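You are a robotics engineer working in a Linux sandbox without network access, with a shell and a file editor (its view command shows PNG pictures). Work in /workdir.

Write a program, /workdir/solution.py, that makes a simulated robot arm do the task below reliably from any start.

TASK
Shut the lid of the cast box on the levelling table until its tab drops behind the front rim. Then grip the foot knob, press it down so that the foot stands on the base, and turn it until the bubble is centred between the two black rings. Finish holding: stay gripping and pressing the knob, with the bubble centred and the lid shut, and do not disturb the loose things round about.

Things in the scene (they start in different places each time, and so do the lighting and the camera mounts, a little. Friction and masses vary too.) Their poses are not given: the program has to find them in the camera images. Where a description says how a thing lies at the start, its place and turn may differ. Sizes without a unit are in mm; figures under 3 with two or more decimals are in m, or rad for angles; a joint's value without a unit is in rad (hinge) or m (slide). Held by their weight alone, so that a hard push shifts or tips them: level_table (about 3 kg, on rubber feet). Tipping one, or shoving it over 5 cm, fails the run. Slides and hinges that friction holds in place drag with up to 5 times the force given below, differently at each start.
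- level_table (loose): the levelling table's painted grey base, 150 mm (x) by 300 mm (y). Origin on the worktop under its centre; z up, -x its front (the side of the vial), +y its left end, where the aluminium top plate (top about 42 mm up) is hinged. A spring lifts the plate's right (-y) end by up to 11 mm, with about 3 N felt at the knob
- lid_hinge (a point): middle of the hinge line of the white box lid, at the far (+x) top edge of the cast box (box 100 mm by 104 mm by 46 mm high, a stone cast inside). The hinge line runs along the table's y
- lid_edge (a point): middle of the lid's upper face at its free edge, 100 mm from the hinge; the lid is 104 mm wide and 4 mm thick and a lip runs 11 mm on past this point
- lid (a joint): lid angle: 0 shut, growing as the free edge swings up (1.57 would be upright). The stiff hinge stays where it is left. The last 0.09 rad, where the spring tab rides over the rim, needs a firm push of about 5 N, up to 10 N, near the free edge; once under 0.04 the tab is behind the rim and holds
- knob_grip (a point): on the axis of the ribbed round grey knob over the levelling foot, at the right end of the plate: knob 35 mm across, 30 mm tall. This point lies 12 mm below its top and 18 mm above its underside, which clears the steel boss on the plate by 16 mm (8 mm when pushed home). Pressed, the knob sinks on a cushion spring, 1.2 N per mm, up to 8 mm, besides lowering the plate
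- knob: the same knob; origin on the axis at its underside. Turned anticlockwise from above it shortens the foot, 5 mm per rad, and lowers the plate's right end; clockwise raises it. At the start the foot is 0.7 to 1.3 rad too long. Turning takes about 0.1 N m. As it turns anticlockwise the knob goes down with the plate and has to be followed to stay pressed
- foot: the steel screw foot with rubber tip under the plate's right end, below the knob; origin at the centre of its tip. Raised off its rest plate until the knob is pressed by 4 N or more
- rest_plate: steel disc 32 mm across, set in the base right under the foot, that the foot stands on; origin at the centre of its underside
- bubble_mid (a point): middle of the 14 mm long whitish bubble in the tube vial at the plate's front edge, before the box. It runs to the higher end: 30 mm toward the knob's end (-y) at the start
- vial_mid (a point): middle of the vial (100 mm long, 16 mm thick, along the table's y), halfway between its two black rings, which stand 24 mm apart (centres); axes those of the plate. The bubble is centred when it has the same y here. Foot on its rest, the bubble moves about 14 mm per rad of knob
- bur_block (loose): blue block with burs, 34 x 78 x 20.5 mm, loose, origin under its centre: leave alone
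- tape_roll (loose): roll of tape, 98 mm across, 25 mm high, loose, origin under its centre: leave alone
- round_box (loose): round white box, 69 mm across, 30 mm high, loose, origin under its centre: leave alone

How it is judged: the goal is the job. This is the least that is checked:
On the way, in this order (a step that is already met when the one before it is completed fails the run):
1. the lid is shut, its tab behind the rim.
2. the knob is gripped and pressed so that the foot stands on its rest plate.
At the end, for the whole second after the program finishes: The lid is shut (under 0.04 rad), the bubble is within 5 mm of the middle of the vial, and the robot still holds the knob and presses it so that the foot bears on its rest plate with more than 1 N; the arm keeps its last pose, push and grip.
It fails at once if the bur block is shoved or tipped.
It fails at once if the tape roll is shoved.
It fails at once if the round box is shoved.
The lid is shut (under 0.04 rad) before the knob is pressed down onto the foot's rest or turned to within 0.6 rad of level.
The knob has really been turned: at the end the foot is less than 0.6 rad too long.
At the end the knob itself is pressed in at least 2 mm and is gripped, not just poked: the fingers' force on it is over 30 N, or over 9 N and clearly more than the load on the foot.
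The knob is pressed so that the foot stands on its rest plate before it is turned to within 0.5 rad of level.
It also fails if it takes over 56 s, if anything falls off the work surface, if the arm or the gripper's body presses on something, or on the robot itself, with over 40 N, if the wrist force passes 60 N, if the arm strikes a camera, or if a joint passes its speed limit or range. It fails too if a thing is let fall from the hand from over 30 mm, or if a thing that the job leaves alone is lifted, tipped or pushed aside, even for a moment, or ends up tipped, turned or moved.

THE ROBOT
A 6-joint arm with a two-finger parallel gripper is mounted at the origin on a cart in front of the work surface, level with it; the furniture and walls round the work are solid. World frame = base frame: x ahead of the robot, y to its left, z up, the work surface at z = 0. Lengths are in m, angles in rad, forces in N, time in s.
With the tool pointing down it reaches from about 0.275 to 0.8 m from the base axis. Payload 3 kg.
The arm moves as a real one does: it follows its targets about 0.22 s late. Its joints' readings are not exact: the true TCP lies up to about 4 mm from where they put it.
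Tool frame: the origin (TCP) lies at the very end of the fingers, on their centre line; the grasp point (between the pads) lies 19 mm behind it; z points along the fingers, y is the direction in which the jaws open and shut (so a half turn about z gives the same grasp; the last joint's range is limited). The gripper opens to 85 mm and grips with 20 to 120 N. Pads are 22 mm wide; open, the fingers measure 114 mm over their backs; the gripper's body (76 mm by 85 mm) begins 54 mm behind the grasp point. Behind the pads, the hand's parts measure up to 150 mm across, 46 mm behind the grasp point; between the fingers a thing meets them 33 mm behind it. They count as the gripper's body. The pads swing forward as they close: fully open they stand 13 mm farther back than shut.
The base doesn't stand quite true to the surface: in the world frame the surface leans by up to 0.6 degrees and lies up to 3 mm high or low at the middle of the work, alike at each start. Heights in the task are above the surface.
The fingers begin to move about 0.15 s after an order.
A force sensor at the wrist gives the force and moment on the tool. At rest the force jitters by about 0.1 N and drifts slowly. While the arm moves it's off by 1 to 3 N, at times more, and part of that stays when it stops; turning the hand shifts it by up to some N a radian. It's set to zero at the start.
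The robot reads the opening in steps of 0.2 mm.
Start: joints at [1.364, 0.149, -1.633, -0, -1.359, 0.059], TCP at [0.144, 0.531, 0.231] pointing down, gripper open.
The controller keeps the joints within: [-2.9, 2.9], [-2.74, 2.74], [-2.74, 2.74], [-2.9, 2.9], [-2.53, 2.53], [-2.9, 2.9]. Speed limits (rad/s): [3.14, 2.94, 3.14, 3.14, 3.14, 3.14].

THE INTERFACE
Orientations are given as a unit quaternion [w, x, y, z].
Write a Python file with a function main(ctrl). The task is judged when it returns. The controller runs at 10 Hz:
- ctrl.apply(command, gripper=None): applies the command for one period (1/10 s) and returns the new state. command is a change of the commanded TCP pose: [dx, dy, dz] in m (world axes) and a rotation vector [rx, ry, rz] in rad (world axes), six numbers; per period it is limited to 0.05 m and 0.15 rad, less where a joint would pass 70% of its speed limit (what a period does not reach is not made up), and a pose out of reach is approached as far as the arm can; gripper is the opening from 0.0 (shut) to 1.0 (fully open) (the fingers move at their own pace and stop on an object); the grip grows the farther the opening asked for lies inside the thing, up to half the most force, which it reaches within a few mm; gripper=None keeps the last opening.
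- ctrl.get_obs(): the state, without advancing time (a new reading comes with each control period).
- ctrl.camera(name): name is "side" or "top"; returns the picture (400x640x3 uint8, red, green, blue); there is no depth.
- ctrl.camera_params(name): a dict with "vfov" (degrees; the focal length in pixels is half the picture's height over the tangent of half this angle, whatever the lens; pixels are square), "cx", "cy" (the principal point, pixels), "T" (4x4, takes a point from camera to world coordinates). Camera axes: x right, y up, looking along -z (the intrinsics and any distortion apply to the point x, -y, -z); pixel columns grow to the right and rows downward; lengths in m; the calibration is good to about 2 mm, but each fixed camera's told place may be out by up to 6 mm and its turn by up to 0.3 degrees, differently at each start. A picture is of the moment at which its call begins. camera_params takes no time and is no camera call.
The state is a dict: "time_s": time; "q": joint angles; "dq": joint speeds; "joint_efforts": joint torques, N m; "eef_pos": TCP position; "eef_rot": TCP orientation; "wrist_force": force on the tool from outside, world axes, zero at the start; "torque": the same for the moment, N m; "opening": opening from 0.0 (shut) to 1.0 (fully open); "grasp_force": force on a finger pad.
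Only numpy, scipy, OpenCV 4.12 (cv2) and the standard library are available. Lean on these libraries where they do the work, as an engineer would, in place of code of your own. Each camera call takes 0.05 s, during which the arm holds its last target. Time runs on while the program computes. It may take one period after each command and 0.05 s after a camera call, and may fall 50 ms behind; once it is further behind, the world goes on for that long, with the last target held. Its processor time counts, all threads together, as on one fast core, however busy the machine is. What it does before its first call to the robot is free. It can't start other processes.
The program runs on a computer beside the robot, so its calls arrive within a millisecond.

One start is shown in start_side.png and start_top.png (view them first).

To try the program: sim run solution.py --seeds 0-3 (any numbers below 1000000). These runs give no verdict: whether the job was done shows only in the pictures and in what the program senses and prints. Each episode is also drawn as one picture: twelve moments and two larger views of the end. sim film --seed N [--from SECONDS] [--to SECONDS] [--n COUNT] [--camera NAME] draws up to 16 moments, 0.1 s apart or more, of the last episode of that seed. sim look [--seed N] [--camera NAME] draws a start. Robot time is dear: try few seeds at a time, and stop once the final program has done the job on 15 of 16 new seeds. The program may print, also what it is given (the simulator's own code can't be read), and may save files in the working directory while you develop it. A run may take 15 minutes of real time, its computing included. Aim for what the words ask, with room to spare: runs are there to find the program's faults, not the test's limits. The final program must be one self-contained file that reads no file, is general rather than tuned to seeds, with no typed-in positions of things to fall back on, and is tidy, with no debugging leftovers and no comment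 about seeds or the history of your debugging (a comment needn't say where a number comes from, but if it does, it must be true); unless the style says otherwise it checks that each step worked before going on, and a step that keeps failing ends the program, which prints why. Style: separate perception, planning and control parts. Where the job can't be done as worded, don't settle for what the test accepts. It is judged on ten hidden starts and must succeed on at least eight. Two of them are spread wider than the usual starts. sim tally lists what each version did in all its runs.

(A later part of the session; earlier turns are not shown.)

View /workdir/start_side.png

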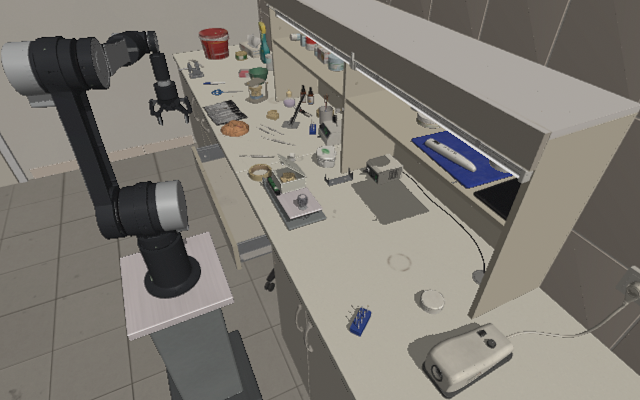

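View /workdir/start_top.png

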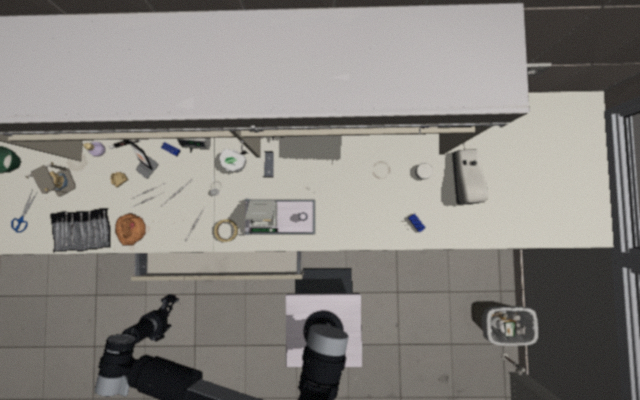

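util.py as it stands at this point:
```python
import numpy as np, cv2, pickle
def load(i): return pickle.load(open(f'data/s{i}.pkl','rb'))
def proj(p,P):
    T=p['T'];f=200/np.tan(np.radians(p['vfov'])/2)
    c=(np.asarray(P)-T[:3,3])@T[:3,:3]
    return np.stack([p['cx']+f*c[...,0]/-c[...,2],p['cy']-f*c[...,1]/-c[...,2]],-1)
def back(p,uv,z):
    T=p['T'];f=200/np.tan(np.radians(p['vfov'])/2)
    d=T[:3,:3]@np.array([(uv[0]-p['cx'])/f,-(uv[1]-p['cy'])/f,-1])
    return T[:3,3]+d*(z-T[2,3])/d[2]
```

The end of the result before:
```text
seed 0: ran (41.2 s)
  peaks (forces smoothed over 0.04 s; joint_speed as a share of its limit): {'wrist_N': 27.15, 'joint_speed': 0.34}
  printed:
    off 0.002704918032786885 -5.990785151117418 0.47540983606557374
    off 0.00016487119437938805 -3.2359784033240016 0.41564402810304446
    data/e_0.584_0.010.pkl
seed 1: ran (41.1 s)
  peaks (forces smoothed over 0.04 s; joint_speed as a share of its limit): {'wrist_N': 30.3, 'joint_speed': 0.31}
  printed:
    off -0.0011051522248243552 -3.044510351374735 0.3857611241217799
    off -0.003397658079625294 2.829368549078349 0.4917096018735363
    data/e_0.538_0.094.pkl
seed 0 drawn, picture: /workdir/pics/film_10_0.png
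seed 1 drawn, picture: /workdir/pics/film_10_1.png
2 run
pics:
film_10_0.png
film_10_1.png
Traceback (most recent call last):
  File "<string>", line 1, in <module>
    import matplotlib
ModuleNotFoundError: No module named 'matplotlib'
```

View /workdir/pics/film_10_0.png

```bash
cd /workdir; cat > show.py <<'E'
import sys
from util import *
d=pickle.load(open(sys.argv[1],'rb'))
np.set_printoptions(precision=1,suppress=True,floatmode='fixed',linewidth=200)
for l in d['log']:
    if l['tag'] in sys.argv[2:]: print('%.1f'%l['time_s'],l['tag'],l['eef_pos']*1e3,(l['cmd']-l['eef_pos'])*1e3,l['wrist_force'],'%.2f'%l['torque'][2],'%.1f %.1f %.1f'%(l['g']*85,l['opening']*85,l['grasp_force']))
E
python3 show.py data/e_0.584_0.010.pkl arc press rel probe cen grip down up turn
python3 -c "
from util import *
import glob
rows=[]
for f in sorted(glob.glob('data/e_*')):
  d=pickle.load(open(f,'rb'));o=d['pose'][0]
  for j,c in enumerate(('top','side')):
    u,v=proj(d[c+'_p'],o+[0,0.03,.06]).astype(int)
    rows.append(cv2.hconcat([cv2.resize(s[1+j][v-45:v+45,u-48:u+48,::-1],None,fx=5,fy=5,interpolation=cv2.INTER_CUBIC) for s in d['shots'] if s[0] in ('pre','above','pressed','end')]))
cv2.imwrite('z.png',cv2.vconcat(rows))"
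```

View /workdir/z.png

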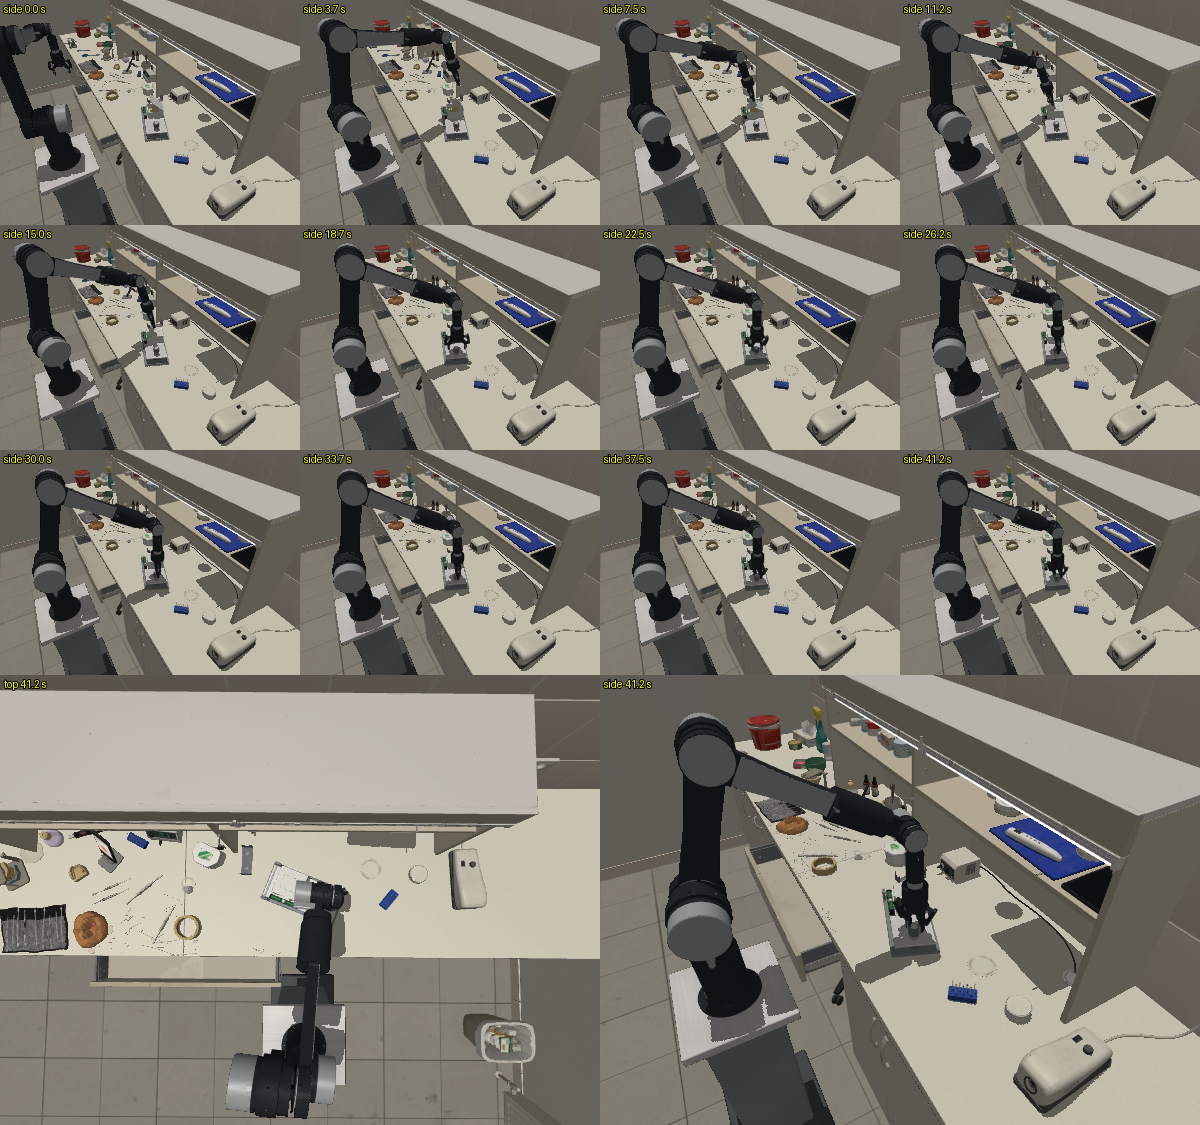

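```text
5.2 arc [677.3  52.9 178.5] [-0.2 -0.3 -0.9] [ 0.3 -1.1  0.0] -0.01 0.0 0.0 0.0
5.3 arc [677.2  52.8 178.2] [-3.8  1.3 -1.1] [ 0.7 -1.0  0.2] -0.01 0.0 0.0 0.0
5.4 arc [675.6  52.5 176.0] [-6.1  3.3  0.5] [ 0.3 -0.4 -0.3] -0.00 0.0 0.0 0.0
5.5 arc [672.3  51.7 172.1] [-6.4  5.6  3.6] [ 0.1 -1.2 -0.3] -0.00 0.0 0.0 0.0
5.6 arc [669.0  51.3 172.0] [-6.8  7.5  2.7] [ 0.4 -1.0  0.2] -0.01 0.0 0.0 0.0
5.7 arc [665.9  53.5 173.7] [-7.4  6.8 -0.1] [ 0.6 -1.3  0.5] -0.02 0.0 0.0 0.0
5.8 arc [662.6  56.6 174.3] [-7.5  5.2 -2.2] [ 0.9 -1.0  0.3] -0.03 0.0 0.0 0.0
5.9 arc [658.9  59.2 173.7] [-7.4  4.0 -3.1] [ 0.6 -1.8  0.7] -0.01 0.0 0.0 0.0
6.0 arc [655.3  61.4 172.4] [-7.2  3.3 -3.6] [ 1.2 -0.4  0.6] -0.02 0.0 0.0 0.0
6.1 arc [651.9  63.3 171.0] [-7.1  2.8 -4.1] [ 0.8 -0.4  0.3] 0.00 0.0 0.0 0.0
6.2 arc [648.4  64.8 169.3] [-6.9  2.6 -4.6] [ 0.5 -1.0  0.4] -0.01 0.0 0.0 0.0
6.3 arc [645.1  66.2 167.4] [-6.7  2.5 -4.9] [ 0.0 -1.4  0.3] -0.02 0.0 0.0 0.0
6.4 arc [641.9  67.6 165.3] [-6.5  2.4 -5.3] [ 0.4 -0.9 -0.2] -0.01 0.0 0.0 0.0
6.5 arc [638.8  68.9 163.0] [-6.3  2.3 -5.7] [-0.2 -1.1 -0.0] -0.01 0.0 0.0 0.0
6.6 arc [635.7  70.1 160.6] [-6.0  2.2 -6.0] [ 0.3 -1.2  0.1] -0.00 0.0 0.0 0.0
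6.7 arc [632.8  71.3 157.9] [-5.8  2.1 -6.3] [ 1.4 -0.9  0.5] -0.02 0.0 0.0 0.0
6.8 arc [630.1  72.5 155.2] [-5.5  2.0 -6.7] [ 0.2 -1.1  0.0] -0.02 0.0 0.0 0.0
6.9 arc [627.4  73.6 152.3] [-5.2  1.9 -6.9] [ 0.2 -0.9  1.2] -0.02 0.0 0.0 0.0
7.0 arc [624.9  74.6 149.2] [-4.9  1.7 -7.2] [ 0.5 -0.8  0.3] -0.01 0.0 0.0 0.0
7.1 arc [622.6  75.6 146.1] [-4.7  1.6 -7.5] [ 0.8 -0.8  2.2] -0.02 0.0 0.0 0.7
7.2 arc [620.5  76.5 143.0] [-4.5  1.5 -8.0] [ 0.3 -1.1  2.1] -0.02 0.0 0.0 0.7
7.3 arc [618.4  77.4 139.5] [-4.1  1.4 -8.2] [ 0.3 -1.3  1.8] -0.03 0.0 0.0 0.7
7.4 arc [616.4  78.2 135.9] [-3.7  1.2 -8.2] [ 0.1 -0.9  2.6] -0.04 0.0 0.0 0.7
7.5 arc [614.6  78.9 132.3] [-3.3  1.1 -8.4] [ 0.1 -0.9  2.2] -0.02 0.0 0.0 0.7
7.6 arc [613.1  79.6 129.0] [-3.0  0.9 -9.0] [ 0.1 -1.0  1.6] -0.03 0.0 0.0 0.7
7.7 arc [612.0  80.2 125.9] [-2.9  0.7 -9.9] [-0.1 -1.1  1.5] -0.05 0.0 0.0 0.7
7.8 arc [611.0  80.8 123.2] [-1.9  0.1 -7.2] [ 0.1 -1.0  1.8] -0.05 0.0 0.0 0.7
7.9 arc [610.4  81.1 121.5] [-1.3 -0.2 -5.5] [-0.1 -1.3  1.9] -0.05 0.0 0.0 0.7
8.0 arc [610.2  81.2 120.5] [-1.1 -0.3 -4.5] [-0.4 -1.4  2.0] -0.03 0.0 0.0 0.7
8.1 arc [609.8  81.4 118.9] [-0.7 -0.4 -2.9] [-0.0 -0.5  2.1] -0.02 0.0 0.0 0.7
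8.2 press [609.5  81.4 117.7] [-0.4 -0.5 -2.2] [-0.2 -0.3  1.9] -0.00 0.0 -0.0 0.7
8.3 press [609.4  81.4 116.9] [-0.3 -0.5 -2.1] [-0.0 -0.5  2.0] -0.01 0.0 -0.0 0.7
8.4 press [609.2  81.4 116.1] [-0.1 -0.5 -1.9] [-0.3 -0.6  2.2] -0.02 0.0 -0.0 0.7
8.5 press [609.2  81.4 115.5] [-0.1 -0.5 -1.9] [-0.1 -0.5  1.9] -0.01 0.0 -0.0 0.7
8.6 press [609.2  81.3 114.8] [-0.1 -0.4 -1.8] [ 0.0 -0.4  1.8] 0.00 0.0 -0.0 0.7
8.7 press [609.3  81.2 114.3] [-0.2 -0.3 -1.9] [-0.3 -0.6  2.0] -0.01 0.0 -0.0 0.7
8.8 press [609.2  81.2 113.6] [-0.1 -0.3 -1.8] [-0.1 -0.5  1.8] -0.00 0.0 -0.0 0.7
8.9 press [609.1  81.2 113.0] [-0.0 -0.3 -1.8] [-0.4 -0.8  1.7] -0.03 0.0 -0.0 0.7
9.0 press [609.1  81.2 112.4] [ 0.0 -0.3 -1.8] [-0.5 -1.0  2.1] -0.01 0.0 0.0 0.7
9.1 press [609.1  81.3 111.8] [ 0.0 -0.4 -1.8] [-0.7 -1.0  1.9] -0.03 0.0 0.0 0.7
9.2 press [609.0  81.3 111.1] [ 0.1 -0.4 -1.7] [-0.4 -1.2  1.8] -0.03 0.0 0.0 0.7
9.3 press [609.1  81.4 110.5] [ 0.0 -0.5 -1.7] [-0.4 -1.1  1.9] -0.03 0.0 0.0 0.7
9.4 press [609.3  81.2 110.1] [-0.2 -0.3 -1.9] [-0.4 -0.4  2.1] -0.01 0.0 -0.0 0.7
9.5 press [609.2  81.2 109.5] [-0.1 -0.3 -1.8] [-0.6 -0.5  1.8] -0.02 0.0 -0.0 0.7
9.6 press [609.2  81.2 108.8] [-0.1 -0.3 -1.8] [-0.2 -0.9  2.2] -0.01 0.0 -0.0 0.7
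9.7 press [609.1  81.2 108.2] [-0.0 -0.3 -1.8] [-0.6 -0.9  1.9] -0.03 0.0 0.0 0.7
9.8 press [609.1  81.3 107.6] [-0.0 -0.4 -1.8] [-0.5 -1.0  1.8] -0.04 0.0 0.0 0.7
9.9 press [609.1  81.3 106.9] [ 0.0 -0.4 -1.7] [-0.8 -0.9  1.8] -0.04 0.0 0.0 0.7
10.0 press [609.1  81.4 106.3] [ 0.0 -0.5 -1.7] [-0.6 -1.0  1.9] -0.04 0.0 0.0 0.7
10.1 press [609.1  81.3 105.8] [-0.0 -0.4 -1.8] [-0.4 -0.5  2.0] -0.01 0.0 0.0 0.7
10.2 press [609.3  81.2 105.3] [-0.2 -0.3 -1.9] [-0.5 -0.4  1.8] -0.02 0.0 -0.0 0.7
10.3 press [609.2  81.2 104.6] [-0.1 -0.3 -1.8] [-0.5 -0.8  2.0] -0.02 0.0 -0.0 0.7
10.4 press [609.1  81.2 104.0] [-0.0 -0.3 -1.8] [-0.8 -0.6  1.9] -0.01 0.0 0.0 0.7
10.5 press [609.1  81.3 103.4] [-0.0 -0.4 -1.8] [-0.5 -0.8  2.1] -0.02 0.0 0.0 0.7
10.6 press [609.1  81.3 102.8] [ 0.0 -0.4 -1.8] [-0.4 -1.0  1.9] -0.04 0.0 0.0 0.7
10.7 press [609.1  81.3 102.2] [ 0.0 -0.4 -1.8] [-0.9 -1.2  3.3] -0.06 0.0 0.0 1.3
10.8 press [609.1  81.2 101.7] [ 0.0 -0.3 -1.9] [-2.3 -0.3  4.0] -0.04 0.0 0.0 1.7
10.9 press [609.2  81.2 101.2] [-0.1 -0.3 -2.0] [-2.0 -0.3  4.2] -0.04 0.0 0.0 1.8
11.0 press [609.1  81.3 100.5] [-0.0 -0.3 -1.8] [-1.8 -0.5  3.1] -0.05 0.0 0.0 1.5
11.1 press [609.1  81.3  99.7] [-0.0 -0.4 -1.7] [-1.3 -1.3  2.3] -0.05 0.0 0.0 1.1
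11.2 press [609.1  81.4  99.1] [-0.0 -0.4 -1.7] [-1.0 -0.9  1.5] -0.05 0.0 0.0 0.7
11.3 press [609.1  81.4  98.5] [-0.0 -0.5 -1.6] [-0.7 -1.4  1.3] -0.04 0.0 0.0 0.5
11.4 press [609.2  81.3  97.9] [-0.1 -0.4 -1.7] [-0.2 -0.7  0.9] -0.00 0.0 0.0 0.4
11.5 press [609.3  81.2  97.4] [-0.2 -0.3 -1.8] [-0.2 -0.7  0.3] -0.02 0.0 0.0 0.4
11.6 press [609.3  81.2  96.8] [-0.2 -0.3 -1.8] [-0.3 -0.7  1.3] -0.03 0.0 0.0 0.5
11.7 press [609.2  81.3  96.3] [-0.1 -0.4 -1.9] [-0.4 -1.1  1.7] -0.02 0.0 0.0 0.7
11.8 press [609.2  81.3  95.9] [-0.1 -0.4 -2.0] [-1.6 -1.7  5.9] -0.08 0.0 0.0 2.8
11.9 press [609.2  81.2  95.6] [-0.1 -0.3 -2.3] [-2.8 -2.3  7.3] -0.13 0.0 0.0 3.5
12.0 press [609.1  80.9  95.1] [-0.1 -0.0 -2.5] [-3.6 -4.0  9.0] -0.20 0.0 0.0 4.4
12.1 press [609.1  80.8  94.6] [ 0.0  0.2 -2.6] [-4.9 -5.3 11.1] -0.27 0.0 0.0 5.5
12.2 press [609.0  80.6  94.3] [ 0.1  0.3 -2.8] [-5.9 -6.7 13.6] -0.34 0.0 0.0 6.5
12.3 press [609.0  80.4  93.9] [ 0.1  0.5 -3.1] [-7.8 -6.8 17.1] -0.37 0.0 0.0 8.5
12.4 press [609.1  80.4  93.7] [ 0.0  0.5 -2.9] [-9.9 -6.7 20.7] -0.40 0.0 0.0 10.2
12.5 press [609.1  80.4  93.6] [ 0.0  0.5 -2.8] [-10.8  -6.6  22.8] -0.45 0.0 0.0 11.2
12.6 press [609.1  80.4  93.6] [-0.0  0.5 -2.8] [-11.1  -6.6  23.5] -0.44 0.0 0.0 11.5
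12.7 press [609.1  80.4  93.6] [-0.0  0.5 -2.8] [-11.4  -6.5  23.7] -0.44 0.0 0.0 11.7
12.8 rel [609.1  80.4  93.6] [-0.0  0.5 -2.2] [-11.5  -6.5  23.9] -0.44 0.0 0.0 11.7
12.9 rel [609.1  80.4  93.6] [-0.0  0.5 -1.6] [-11.5  -6.4  24.0] -0.43 0.0 0.0 11.7
13.0 rel [609.1  80.4  93.6] [-0.0  0.5 -1.0] [-11.5  -6.6  23.8] -0.44 0.0 0.0 11.7
13.1 rel [609.1  80.4  93.6] [-0.0  0.5 -0.4] [-11.5  -6.5  23.7] -0.44 0.0 0.0 11.7
13.2 rel [609.1  80.4  93.6] [-0.0  0.5  0.2] [-11.5  -6.5  23.9] -0.43 0.0 0.0 11.7
13.3 rel [609.1  80.4  93.6] [-0.0  0.5  0.8] [-11.6  -6.6  23.7] -0.44 0.0 0.0 11.7
13.4 rel [609.1  80.4  93.6] [-0.0  0.5  1.4] [-11.6  -6.5  23.8] -0.44 0.0 0.0 11.7
13.5 rel [609.1  80.4  93.6] [-0.0  0.5  2.0] [-11.5  -6.5  23.9] -0.43 0.0 0.0 11.7
13.6 rel [609.1  80.4  93.6] [-0.0  0.5  2.6] [-11.6  -6.6  23.9] -0.44 0.0 0.0 11.7
13.7 rel [609.1  80.4  93.6] [-0.0  0.5  3.2] [-11.5  -6.5  23.8] -0.43 0.0 0.0 11.7
13.8 rel [609.0  80.3  93.6] [0.1 0.6 3.8] [-8.9 -6.0 23.7] -0.36 0.0 0.0 11.6
13.9 rel [609.0  80.3  93.6] [0.1 0.6 4.4] [-7.6 -5.6 23.6] -0.33 0.0 0.0 11.6
19.0 probe [543.5 -86.5  76.6] [-0.1 -0.2 -0.6] [-0.0 -0.3  0.1] -0.00 83.7 85.0 0.0
19.1 probe [543.5 -86.5  76.6] [-0.1 -0.2 -0.6] [ 0.1 -0.1  0.0] -0.01 82.4 83.8 0.0
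19.2 probe [543.5 -86.5  76.6] [-0.1 -0.2 -0.6] [ 0.1 -0.2  0.1] -0.01 81.2 82.4 0.0
19.3 probe [543.5 -86.5  76.6] [-0.1 -0.2 -0.6] [-0.1 -0.1  0.0] 0.01 79.9 81.3 0.0
19.4 probe [543.5 -86.5  76.6] [-0.1 -0.2 -0.6] [-0.1 -0.2 -0.1] 0.01 78.6 79.9 0.0
19.5 probe [543.5 -86.5  76.6] [-0.1 -0.2 -0.6] [-0.0 -0.0  0.1] -0.01 77.3 78.7 0.0
19.6 probe [543.5 -86.5  76.6] [-0.1 -0.2 -0.6] [0.2 0.0 0.0] 0.01 76.1 77.4 0.0
19.7 probe [543.5 -86.5  76.6] [-0.1 -0.2 -0.6] [ 0.1 -0.0 -0.1] -0.00 74.8 76.2 0.0
19.8 probe [543.5 -86.5  76.6] [-0.1 -0.2 -0.6] [0.1 0.2 0.1] -0.00 73.5 74.8 0.0
19.9 probe [543.5 -86.5  76.6] [-0.1 -0.2 -0.6] [-0.1  0.0  0.0] -0.01 72.2 73.4 0.0
20.0 probe [543.5 -86.5  76.6] [-0.1 -0.2 -0.6] [0.1 0.0 0.1] -0.01 71.0 72.3 0.0
20.1 probe [543.5 -86.5  76.6] [-0.1 -0.2 -0.6] [ 0.1 -0.0  0.1] -0.00 69.7 70.9 0.0
20.2 probe [543.5 -86.5  76.6] [-0.1 -0.2 -0.6] [ 0.2 -0.0  0.2] 0.00 68.4 69.7 0.0
20.3 probe [543.6 -86.5  76.6] [-0.1 -0.2 -0.6] [0.1 0.0 0.2] -0.00 67.1 68.4 0.0
20.4 probe [543.5 -86.5  76.6] [-0.1 -0.2 -0.6] [ 0.0 -0.0  0.1] 0.01 65.9 67.2 0.0
20.5 probe [543.5 -86.5  76.6] [-0.1 -0.2 -0.6] [ 0.2 -0.0  0.0] -0.00 64.6 65.8 0.0
20.6 probe [543.5 -86.5  76.6] [-0.1 -0.2 -0.6] [ 0.3 -0.0  0.1] 0.01 63.3 64.7 0.0
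20.7 probe [543.5 -86.5  76.6] [-0.1 -0.2 -0.6] [ 0.2  0.1 -0.0] -0.01 62.0 63.3 0.0
20.8 probe [543.5 -86.5  76.6] [-0.1 -0.2 -0.6] [ 0.2 -0.0  0.1] -0.00 60.8 62.1 0.0
20.9 probe [543.5 -86.5  76.6] [-0.1 -0.2 -0.6] [0.2 0.0 0.0] -0.01 59.5 60.7 0.0
21.0 probe [543.5 -86.5  76.6] [-0.1 -0.2 -0.6] [0.0 0.0 0.1] 0.01 58.2 59.6 0.0
21.1 probe [543.5 -86.5  76.6] [-0.1 -0.2 -0.6] [0.1 0.1 0.2] -0.02 56.9 58.2 0.0
21.2 probe [543.5 -86.5  76.6] [-0.1 -0.2 -0.6] [0.1 0.1 0.2] 0.00 55.7 57.0 0.0
21.3 probe [543.5 -86.5  76.6] [-0.1 -0.2 -0.6] [0.1 0.3 0.0] -0.00 54.4 55.7 0.0
21.4 probe [543.5 -86.5  76.6] [-0.1 -0.2 -0.6] [0.2 0.3 0.1] 0.00 53.1 54.5 0.0
21.5 probe [543.5 -86.5  76.6] [-0.1 -0.2 -0.6] [0.1 0.2 0.0] -0.00 51.8 53.1 0.0
21.6 probe [543.5 -86.5  76.6] [-0.0 -0.2 -0.6] [0.3 0.1 0.1] 0.00 50.6 52.0 0.0
21.7 probe [543.5 -86.5  76.6] [-0.1 -0.2 -0.6] [ 0.1  0.1 -0.0] -0.00 49.3 50.6 0.0
21.8 probe [543.5 -86.5  76.6] [-0.1 -0.2 -0.6] [0.2 0.2 0.1] -0.01 48.0 49.4 0.0
21.9 probe [543.5 -86.5  76.6] [-0.1 -0.2 -0.6] [0.1 0.2 0.1] -0.00 46.7 48.0 0.0
22.0 probe [543.5 -86.5  76.6] [-0.1 -0.2 -0.6] [0.1 0.2 0.2] -0.00 45.5 46.9 0.0
22.1 probe [543.5 -86.5  76.6] [-0.1 -0.2 -0.6] [0.1 0.2 0.2] -0.00 44.2 45.5 0.0
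22.2 probe [543.5 -86.5  76.6] [-0.1 -0.2 -0.6] [0.2 0.2 0.1] -0.01 42.9 44.1 0.0
22.3 probe [543.5 -86.5  76.6] [-0.1 -0.2 -0.6] [0.1 0.3 0.0] -0.01 41.6 42.9 0.0
22.4 probe [543.5 -86.5  76.5] [-0.0 -0.3 -0.5] [-1.2  0.8  0.1] -0.01 40.4 41.6 0.7
22.5 probe [543.2 -86.4  76.4] [ 0.2 -0.3 -0.4] [-5.3  2.8  0.8] -0.00 39.1 40.4 3.0
22.6 cen [542.8 -86.4  76.1] [ 3.2 -1.4 -0.1] [-8.2  4.4  1.1] 0.01 59.5 39.3 4.6
22.7 cen [542.6 -86.4  75.0] [ 3.4 -1.4  1.0] [ 0.1  0.4 -0.1] 0.00 59.5 45.0 0.0
22.8 cen [542.1 -86.4  73.7] [ 3.9 -1.4  2.3] [ 0.1  0.4 -0.2] -0.00 59.5 58.9 0.0
22.9 cen [542.6 -86.9  73.7] [ 3.3 -0.9  2.3] [-0.1  0.5  0.0] -0.01 59.5 59.6 0.0
26.2 probe [546.3 -88.2  76.5] [-0.3  0.4 -0.5] [ 0.3 -0.9  0.0] 0.01 58.3 59.6 0.0
26.3 probe [546.3 -88.1  76.5] [-0.3  0.4 -0.5] [ 0.5 -0.8 -0.1] -0.01 57.0 58.4 0.0
26.4 probe [546.3 -88.2  76.5] [-0.3  0.4 -0.5] [ 0.4 -0.9  0.1] -0.00 55.8 57.0 0.0
26.5 probe [546.3 -88.1  76.5] [-0.3  0.4 -0.5] [ 0.4 -0.9  0.2] -0.01 54.5 55.9 0.0
26.6 probe [546.3 -88.1  76.5] [-0.3  0.3 -0.5] [ 0.3 -1.0  0.1] -0.02 53.2 54.5 0.0
26.7 probe [546.3 -88.1  76.5] [-0.3  0.4 -0.5] [ 0.4 -0.8 -0.0] -0.02 51.9 53.3 0.0
26.8 probe [546.3 -88.1  76.5] [-0.3  0.3 -0.5] [ 0.3 -1.1 -0.0] -0.01 50.7 52.0 0.0
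26.9 probe [546.3 -88.1  76.5] [-0.3  0.4 -0.5] [ 0.3 -1.1  0.0] 0.00 49.4 50.8 0.0
27.0 probe [546.3 -88.1  76.6] [-0.4  0.4 -0.6] [ 0.2 -0.9  0.1] -0.01 48.1 49.4 0.0
27.1 probe [546.3 -88.1  76.5] [-0.3  0.4 -0.5] [ 0.5 -0.9  0.0] -0.02 46.8 48.0 0.0
27.2 probe [546.3 -88.1  76.6] [-0.4  0.4 -0.6] [ 0.3 -1.1  0.1] -0.01 45.6 46.9 0.0
27.3 probe [546.3 -88.1  76.5] [-0.3  0.4 -0.5] [ 0.5 -1.0 -0.1] -0.01 44.3 45.5 0.0
27.4 probe [546.3 -88.1  76.6] [-0.3  0.4 -0.6] [ 0.5 -1.0  0.0] -0.01 43.0 44.3 0.0
27.5 probe [545.9 -88.1  76.5] [ 0.0  0.3 -0.5] [ 0.4 -0.7  0.1] -0.01 41.7 42.9 0.0
27.6 probe [545.9 -88.1  76.6] [ 0.1  0.3 -0.6] [ 0.4 -0.9  0.1] -0.01 40.5 41.8 0.0
27.7 probe [545.9 -88.1  76.6] [ 0.1  0.3 -0.6] [ 0.4 -0.9  0.0] -0.00 39.2 40.4 0.0
27.8 probe [545.9 -88.1  76.6] [ 0.1  0.3 -0.6] [ 0.4 -0.8  0.0] -0.01 37.9 39.3 0.0
27.9 probe [545.9 -88.1  76.5] [ 0.1  0.3 -0.5] [ 0.3 -0.9  0.0] -0.01 36.6 37.9 0.0
28.0 probe [545.9 -88.1  76.6] [ 0.1  0.3 -0.6] [0.7 0.1 0.1] -0.01 35.4 36.7 0.4
28.1 probe [546.0 -87.8  76.6] [-0.0 -0.0 -0.6] [2.3 1.9 0.0] -0.04 34.1 35.3 1.6
28.2 cen [546.1 -87.3  76.6] [-0.2 -0.7 -0.6] [ 3.2  2.3 -0.4] -0.05 59.5 34.2 2.0
28.3 cen [546.0 -87.2  76.5] [-0.1 -0.7 -0.5] [ 0.2 -0.4  0.2] -0.01 59.5 39.9 0.0
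28.4 cen [546.0 -87.2  76.6] [-0.1 -0.7 -0.6] [ 0.4 -0.8  0.1] -0.01 59.5 54.7 0.0
28.5 cen [546.0 -87.2  76.6] [-0.1 -0.7 -0.6] [ 0.4 -0.9 -0.1] -0.01 59.5 59.6 0.0
28.6 grip [546.0 -87.2  76.5] [-0.1 -0.7 -0.5] [ 0.6 -0.8 -0.0] -0.00 42.5 59.6 0.0
28.7 grip [546.0 -87.2  76.6] [-0.1 -0.7 -0.6] [ 0.5 -0.9 -0.2] -0.02 40.8 53.6 0.0
28.8 grip [546.0 -87.2  76.6] [-0.1 -0.7 -0.6] [ 0.5 -0.8 -0.0] -0.00 39.1 41.1 0.0
28.9 grip [546.0 -87.2  76.5] [-0.1 -0.7 -0.5] [ 0.4 -0.9  0.0] -0.01 37.4 39.3 0.0
29.0 grip [546.0 -87.2  76.5] [-0.1 -0.7 -0.5] [ 0.6 -0.8  0.0] -0.00 35.7 37.4 0.0
29.1 grip [546.0 -87.2  76.6] [-0.1 -0.7 -0.6] [ 0.4 -0.8  0.0] -0.01 34.0 35.8 0.0
29.2 grip [546.1 -87.1  76.6] [-0.2 -0.8 -0.6] [2.0 2.8 0.1] -0.04 32.3 34.2 2.0
29.3 grip [546.1 -87.1  76.5] [-0.2 -0.8 -0.5] [ 3.7  6.6 -1.5] -0.07 30.6 32.6 10.2
29.4 grip [546.1 -87.0  76.6] [-0.2 -0.9 -0.6] [ 3.7  6.6 -1.2] -0.07 28.9 31.4 41.7
29.5 grip [546.1 -87.1  76.6] [-0.2 -0.9 -0.6] [ 3.6  6.7 -0.9] -0.08 27.2 30.9 59.3
29.6 grip [546.1 -87.1  76.6] [-0.2 -0.9 -0.6] [ 3.6  6.5 -1.1] -0.05 17.0 30.9 59.3
29.7 grip [546.1 -87.1  76.5] [-0.2 -0.9 -0.5] [ 3.7  6.5 -1.2] -0.06 17.0 30.9 59.3
29.8 grip [546.1 -87.1  76.5] [-0.2 -0.9 -0.5] [ 3.5  6.4 -1.0] -0.06 17.0 30.9 59.3
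29.9 down [546.1 -87.1  76.6] [-0.2 -0.9 -1.2] [ 3.6  6.6 -1.1] -0.06 17.0 30.9 59.3
30.0 down [546.1 -87.1  76.6] [-0.2 -0.9 -1.8] [ 3.6  6.5 -1.2] -0.06 17.0 30.9 59.3
30.1 down [546.1 -87.0  76.6] [-0.2 -0.9 -2.4] [ 3.7  6.5 -1.0] -0.08 17.0 30.9 59.3
30.2 down [546.1 -87.1  76.5] [-0.2 -0.9 -2.9] [ 3.6  6.5 -1.2] -0.06 17.0 30.9 59.3
30.3 down [546.1 -87.1  76.6] [-0.2 -0.9 -3.6] [ 3.6  6.5 -1.1] -0.06 17.0 30.9 59.3
30.4 down [546.1 -87.1  76.6] [-0.2 -0.9 -4.2] [ 3.7  6.5 -1.0] -0.06 17.0 30.9 59.3
30.5 down [546.2 -87.1  76.5] [-0.3 -0.8 -4.7] [ 1.0  6.3 -0.9] -0.06 17.0 30.9 59.4
30.6 down [546.2 -87.1  76.5] [-0.3 -0.8 -5.3] [ 0.5  6.2 -0.8] -0.05 17.0 30.9 59.4
30.7 down [546.3 -87.1  76.5] [-0.5 -0.8 -5.9] [-1.5  6.3 -0.8] -0.05 17.0 30.9 59.5
30.8 down [546.3 -87.1  76.0] [-0.4 -0.8 -6.0] [-1.1  5.6 -0.5] -0.03 17.0 30.9 59.5
30.9 down [546.3 -87.2  75.1] [-0.4 -0.8 -5.7] [-0.8  4.0  0.1] -0.03 17.0 30.9 59.5
31.0 down [546.3 -87.2  74.4] [-0.4 -0.8 -5.6] [-1.7  3.3  0.8] -0.03 17.0 30.9 59.6
31.1 down [546.2 -87.2  72.8] [-0.3 -0.7 -4.6] [-2.4  1.0  1.5] -0.01 17.0 30.9 59.7
31.2 down [546.1 -87.3  71.0] [-0.2 -0.6 -3.4] [-2.3 -0.9  1.9] 0.01 17.0 30.9 59.7
31.3 down [546.1 -87.4  69.7] [-0.2 -0.5 -2.7] [-2.1  0.7  2.2] -0.01 17.0 30.9 59.7
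31.4 down [546.1 -87.4  68.8] [-0.2 -0.5 -2.4] [-2.5 -0.1  3.4] -0.01 17.0 30.9 59.8
31.5 down [546.1 -87.4  68.1] [-0.2 -0.5 -2.3] [-2.9 -0.2  4.2] -0.01 17.0 30.9 59.9
31.6 down [546.1 -87.4  67.4] [-0.2 -0.5 -2.2] [-3.1 -0.8  5.0] -0.00 17.0 30.9 60.0
31.7 down [546.1 -87.4  66.7] [-0.2 -0.5 -2.1] [-3.1 -0.7  5.7] -0.00 17.0 30.9 60.1
31.8 down [546.1 -87.4  66.1] [-0.2 -0.5 -2.1] [-3.2 -1.0  6.4] -0.01 17.0 30.9 60.2
31.9 down [546.1 -87.4  65.6] [-0.2 -0.5 -2.2] [-3.6 -1.2  6.7] -0.01 17.0 30.9 60.2
32.0 down [546.1 -87.4  65.1] [-0.2 -0.5 -2.3] [-3.7 -1.3  7.4] 0.00 17.0 30.9 60.3
32.1 down [546.1 -87.4  64.5] [-0.2 -0.5 -2.3] [-4.0 -1.4  8.0] 0.01 17.0 30.9 60.3
32.2 down [546.1 -87.4  64.0] [-0.2 -0.5 -2.4] [-4.2 -1.7  8.7] 0.01 17.0 30.9 60.4
32.3 down [546.1 -87.4  63.5] [-0.2 -0.5 -2.5] [-4.3 -1.9  9.2] 0.02 17.0 30.9 60.5
32.4 down [546.1 -87.5  63.1] [-0.2 -0.5 -2.7] [-5.7 -1.8 14.6] 0.02 17.0 30.9 61.0
32.5 down [546.1 -87.5  62.9] [-0.3 -0.5 -2.5] [-6.9 -1.9 18.3] 0.03 17.0 30.9 61.4
32.6 down [546.2 -87.5  62.8] [-0.3 -0.5 -2.4] [-7.5 -2.4 20.2] 0.03 17.0 30.9 61.6
32.7 down [546.2 -87.5  62.8] [-0.3 -0.4 -2.4] [-7.7 -2.5 20.9] 0.04 17.0 30.9 61.7
32.8 down [546.2 -87.5  62.7] [-0.3 -0.4 -2.3] [-7.9 -2.5 21.1] 0.04 17.0 30.9 61.7
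32.9 up [546.2 -87.5  62.7] [-0.3 -0.4 -0.8] [-8.1 -2.4 21.3] 0.03 17.0 30.9 61.7
33.0 up [546.2 -87.5  62.7] [-0.3 -0.4  0.7] [-8.0 -2.5 21.4] 0.04 17.0 30.9 61.7
33.1 up [546.2 -87.5  62.8] [-0.3 -0.4  0.6] [-8.0 -2.5 21.4] 0.03 17.0 30.9 61.7
33.2 up [546.2 -87.5  62.7] [-0.3 -0.4  0.7] [-8.0 -2.6 21.3] 0.04 17.0 30.9 61.7
33.3 up [546.2 -87.5  62.7] [-0.3 -0.4  0.7] [-8.0 -2.5 21.2] 0.03 17.0 30.9 61.7
33.4 up [546.2 -87.5  62.7] [-0.3 -0.4  0.7] [-8.0 -2.4 21.2] 0.03 17.0 30.9 61.7
33.5 up [546.2 -87.5  62.7] [-0.3 -0.4  0.7] [-7.9 -2.5 21.4] 0.03 17.0 30.9 61.7
33.7 turn [546.2 -87.5  62.7] [-0.3 -0.4  0.4] [-7.8 -2.2 21.4] 0.02 17.0 30.9 61.7
33.8 turn [546.2 -87.4  62.7] [-0.3 -0.5  0.2] [-6.0 -0.1 19.6] -0.03 17.0 30.9 61.5
33.9 turn [546.2 -87.3  62.7] [-0.3 -0.6 -0.0] [-4.3  4.5 16.5] -0.09 17.0 30.9 61.1
34.0 turn [546.2 -87.2  62.7] [-0.4 -0.7 -0.3] [-2.3 10.4 13.3] -0.14 17.0 30.9 60.7
34.1 turn [546.3 -87.2  62.6] [-0.4 -0.8 -0.5] [ 0.5 12.5  9.6] -0.17 17.0 30.9 60.4
34.2 turn [546.3 -87.1  62.6] [-0.4 -0.8 -0.5] [ 1.7 12.9  8.5] -0.17 17.0 30.9 60.4
34.3 turn [546.5 -87.1  62.6] [-0.6 -0.8 -0.5] [ 0.1 14.9  8.4] -0.18 17.0 30.9 60.3
34.4 turn [546.5 -87.2  62.7] [-0.6 -0.8 -0.5] [ 1.1 12.5  8.4] -0.18 17.0 30.9 60.4
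34.5 turn [546.5 -87.2  62.7] [-0.6 -0.8 -0.5] [ 1.2 13.6  8.8] -0.18 17.0 30.9 60.3
34.6 turn [546.5 -87.1  62.6] [-0.6 -0.8 -0.5] [ 1.1 13.9  8.8] -0.17 17.0 30.9 60.3
34.7 turn [546.5 -87.1  62.7] [-0.6 -0.8 -0.5] [ 1.2 14.2  8.8] -0.18 17.0 30.9 60.3
34.8 turn [546.5 -87.1  62.7] [-0.6 -0.8 -0.5] [ 1.2 14.4  8.7] -0.18 17.0 30.9 60.3
35.0 turn [546.5 -87.1  62.6] [-0.6 -0.8 -0.7] [ 1.2 14.5  8.4] -0.18 17.0 30.9 60.3
35.1 turn [546.6 -87.2  62.6] [-0.7 -0.8 -1.0] [ 0.7 12.6  8.6] -0.18 17.0 30.9 60.3
35.2 turn [546.6 -87.2  62.6] [-0.7 -0.7 -1.2] [ 0.7 12.7  8.5] -0.17 17.0 30.9 60.3
35.3 turn [546.7 -87.2  62.6] [-0.8 -0.7 -1.5] [-1.0 11.9  9.1] -0.18 17.0 30.9 60.3
35.4 turn [546.8 -87.2  62.6] [-0.9 -0.7 -1.7] [ 0.3 12.5  7.5] -0.17 17.0 30.9 60.3
35.5 turn [546.8 -87.2  62.6] [-0.9 -0.7 -1.7] [-1.0 12.3  8.0] -0.17 17.0 30.9 60.2
35.6 turn [546.9 -87.2  62.6] [-1.0 -0.7 -1.7] [-0.5 11.9  7.3] -0.17 17.0 30.9 60.2
35.7 turn [546.9 -87.2  62.6] [-1.0 -0.8 -1.7] [-0.7 14.0  7.3] -0.17 17.0 30.9 60.2
35.8 turn [546.9 -87.2  62.6] [-1.0 -0.7 -1.7] [ 0.0 11.9  7.3] -0.16 17.0 30.9 60.2
35.9 turn [546.9 -87.2  62.6] [-1.0 -0.7 -1.7] [-0.3 11.8  7.5] -0.17 17.0 30.9 60.2
36.0 turn [546.9 -87.2  62.6] [-1.0 -0.7 -1.7] [-0.2 12.0  7.6] -0.17 17.0 30.9 60.2
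36.1 turn [546.9 -87.2  62.6] [-1.0 -0.7 -1.7] [-0.2 12.0  7.5] -0.16 17.0 30.9 60.2
36.3 turn [546.9 -87.2  62.6] [-1.0 -0.7 -2.0] [-0.2 12.4  7.3] -0.17 17.0 30.9 60.2
36.4 turn [546.9 -87.2  62.6] [-1.0 -0.8 -2.2] [-0.3 14.4  6.7] -0.19 17.0 30.9 60.2
36.5 turn [547.0 -87.2  62.6] [-1.1 -0.7 -2.4] [-0.9 12.3  7.2] -0.18 17.0 30.9 60.2
36.6 turn [546.9 -87.2  62.0] [-1.1 -0.7 -2.1] [-0.3 13.9  7.1] -0.18 17.0 30.9 60.2
36.7 turn [547.0 -87.2  61.7] [-1.1 -0.7 -2.0] [-0.6 13.4  7.5] -0.18 17.0 30.9 60.2
36.8 turn [546.9 -87.2  61.5] [-1.0 -0.8 -1.8] [-0.0 14.0  7.4] -0.17 17.0 30.9 60.2
36.9 turn [546.8 -87.2  61.2] [-0.9 -0.8 -1.5] [ 0.7 14.1  7.7] -0.17 17.0 30.9 60.2
37.0 turn [546.7 -87.1  61.0] [-0.8 -0.8 -1.3] [ 1.0 14.6  7.9] -0.17 17.0 30.9 60.2
37.1 turn [546.8 -87.2  61.0] [-0.9 -0.7 -1.3] [ 0.9 12.5  7.9] -0.16 17.0 30.9 60.3
37.2 turn [546.8 -87.2  61.0] [-0.9 -0.7 -1.3] [ 0.7 12.7  7.8] -0.17 17.0 30.9 60.3
37.3 turn [546.8 -87.2  61.0] [-0.9 -0.7 -1.3] [ 0.7 12.9  7.8] -0.17 17.0 30.9 60.3
37.4 turn [546.8 -87.2  61.0] [-0.9 -0.8 -1.3] [ 0.7 13.1  7.9] -0.17 17.0 30.9 60.3
37.6 turn [546.8 -87.2  61.0] [-0.9 -0.8 -1.6] [ 0.4 13.4  7.5] -0.18 17.0 30.9 60.2
37.7 turn [546.8 -87.2  61.0] [-0.9 -0.8 -1.8] [ 0.2 13.2  7.7] -0.16 17.0 30.9 60.2
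37.8 turn [546.7 -87.1  60.9] [-0.8 -0.8 -2.0] [-1.4 15.1  7.5] -0.18 17.0 30.9 60.2
37.9 turn [546.7 -87.1  60.9] [-0.8 -0.8 -2.3] [-2.6 14.3  8.3] -0.17 17.0 30.9 60.2
38.0 turn [546.5 -87.1  60.5] [-0.7 -0.8 -2.1] [-0.3 14.7  7.3] -0.17 17.0 30.9 60.2
38.1 turn [546.5 -87.2  60.0] [-0.6 -0.8 -1.6] [-2.5 12.8  8.6] -0.17 17.0 30.9 60.2
38.2 turn [546.3 -87.1  59.7] [-0.4 -0.8 -1.3] [-0.2 15.1  8.6] -0.15 17.0 30.9 60.2
38.3 turn [546.3 -87.2  59.6] [-0.4 -0.8 -1.2] [-1.0 12.8  7.9] -0.16 17.0 30.9 60.3
38.4 turn [546.3 -87.1  59.6] [-0.4 -0.8 -1.2] [-1.2 13.0  8.3] -0.15 17.0 30.9 60.3
38.5 turn [546.3 -87.1  59.5] [-0.4 -0.8 -1.1] [-1.1 13.4  8.1] -0.15 17.0 30.9 60.3
38.6 turn [546.3 -87.1  59.5] [-0.4 -0.8 -1.1] [-1.3 13.7  8.0] -0.16 17.0 30.9 60.3
38.7 turn [546.3 -87.1  59.5] [-0.4 -0.8 -1.1] [-1.1 13.7  8.0] -0.15 17.0 30.9 60.3
38.9 turn [546.3 -87.1  59.5] [-0.4 -0.8 -1.1] [-1.1 13.7  8.1] -0.15 17.0 30.9 60.3
39.0 turn [546.3 -87.1  59.5] [-0.4 -0.8 -1.1] [-1.3 13.6  8.0] -0.16 17.0 30.9 60.3
39.1 turn [546.3 -87.1  59.5] [-0.4 -0.8 -1.1] [-1.2 13.7  8.1] -0.16 17.0 30.9 60.3
39.2 turn [546.3 -87.1  59.5] [-0.4 -0.8 -1.1] [-1.2 13.7  7.9] -0.15 17.0 30.9 60.2
39.3 turn [546.3 -87.1  59.5] [-0.4 -0.8 -1.1] [-1.2 13.8  8.0] -0.16 17.0 30.9 60.2
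39.4 turn [546.3 -87.1  59.5] [-0.4 -0.8 -1.1] [-1.2 13.7  8.1] -0.15 17.0 30.9 60.2
39.5 turn [546.3 -87.1  59.5] [-0.4 -0.8 -1.1] [-1.2 13.8  8.1] -0.15 17.0 30.9 60.3
39.6 turn [546.3 -87.1  59.5] [-0.4 -0.8 -1.1] [-1.2 13.8  8.0] -0.16 17.0 30.9 60.3
39.7 turn [546.3 -87.1  59.5] [-0.4 -0.8 -1.1] [-1.2 13.7  8.1] -0.16 17.0 30.9 60.3
39.8 turn [546.3 -87.1  59.5] [-0.4 -0.8 -1.1] [-1.2 13.8  7.9] -0.16 17.0 30.9 60.2
```

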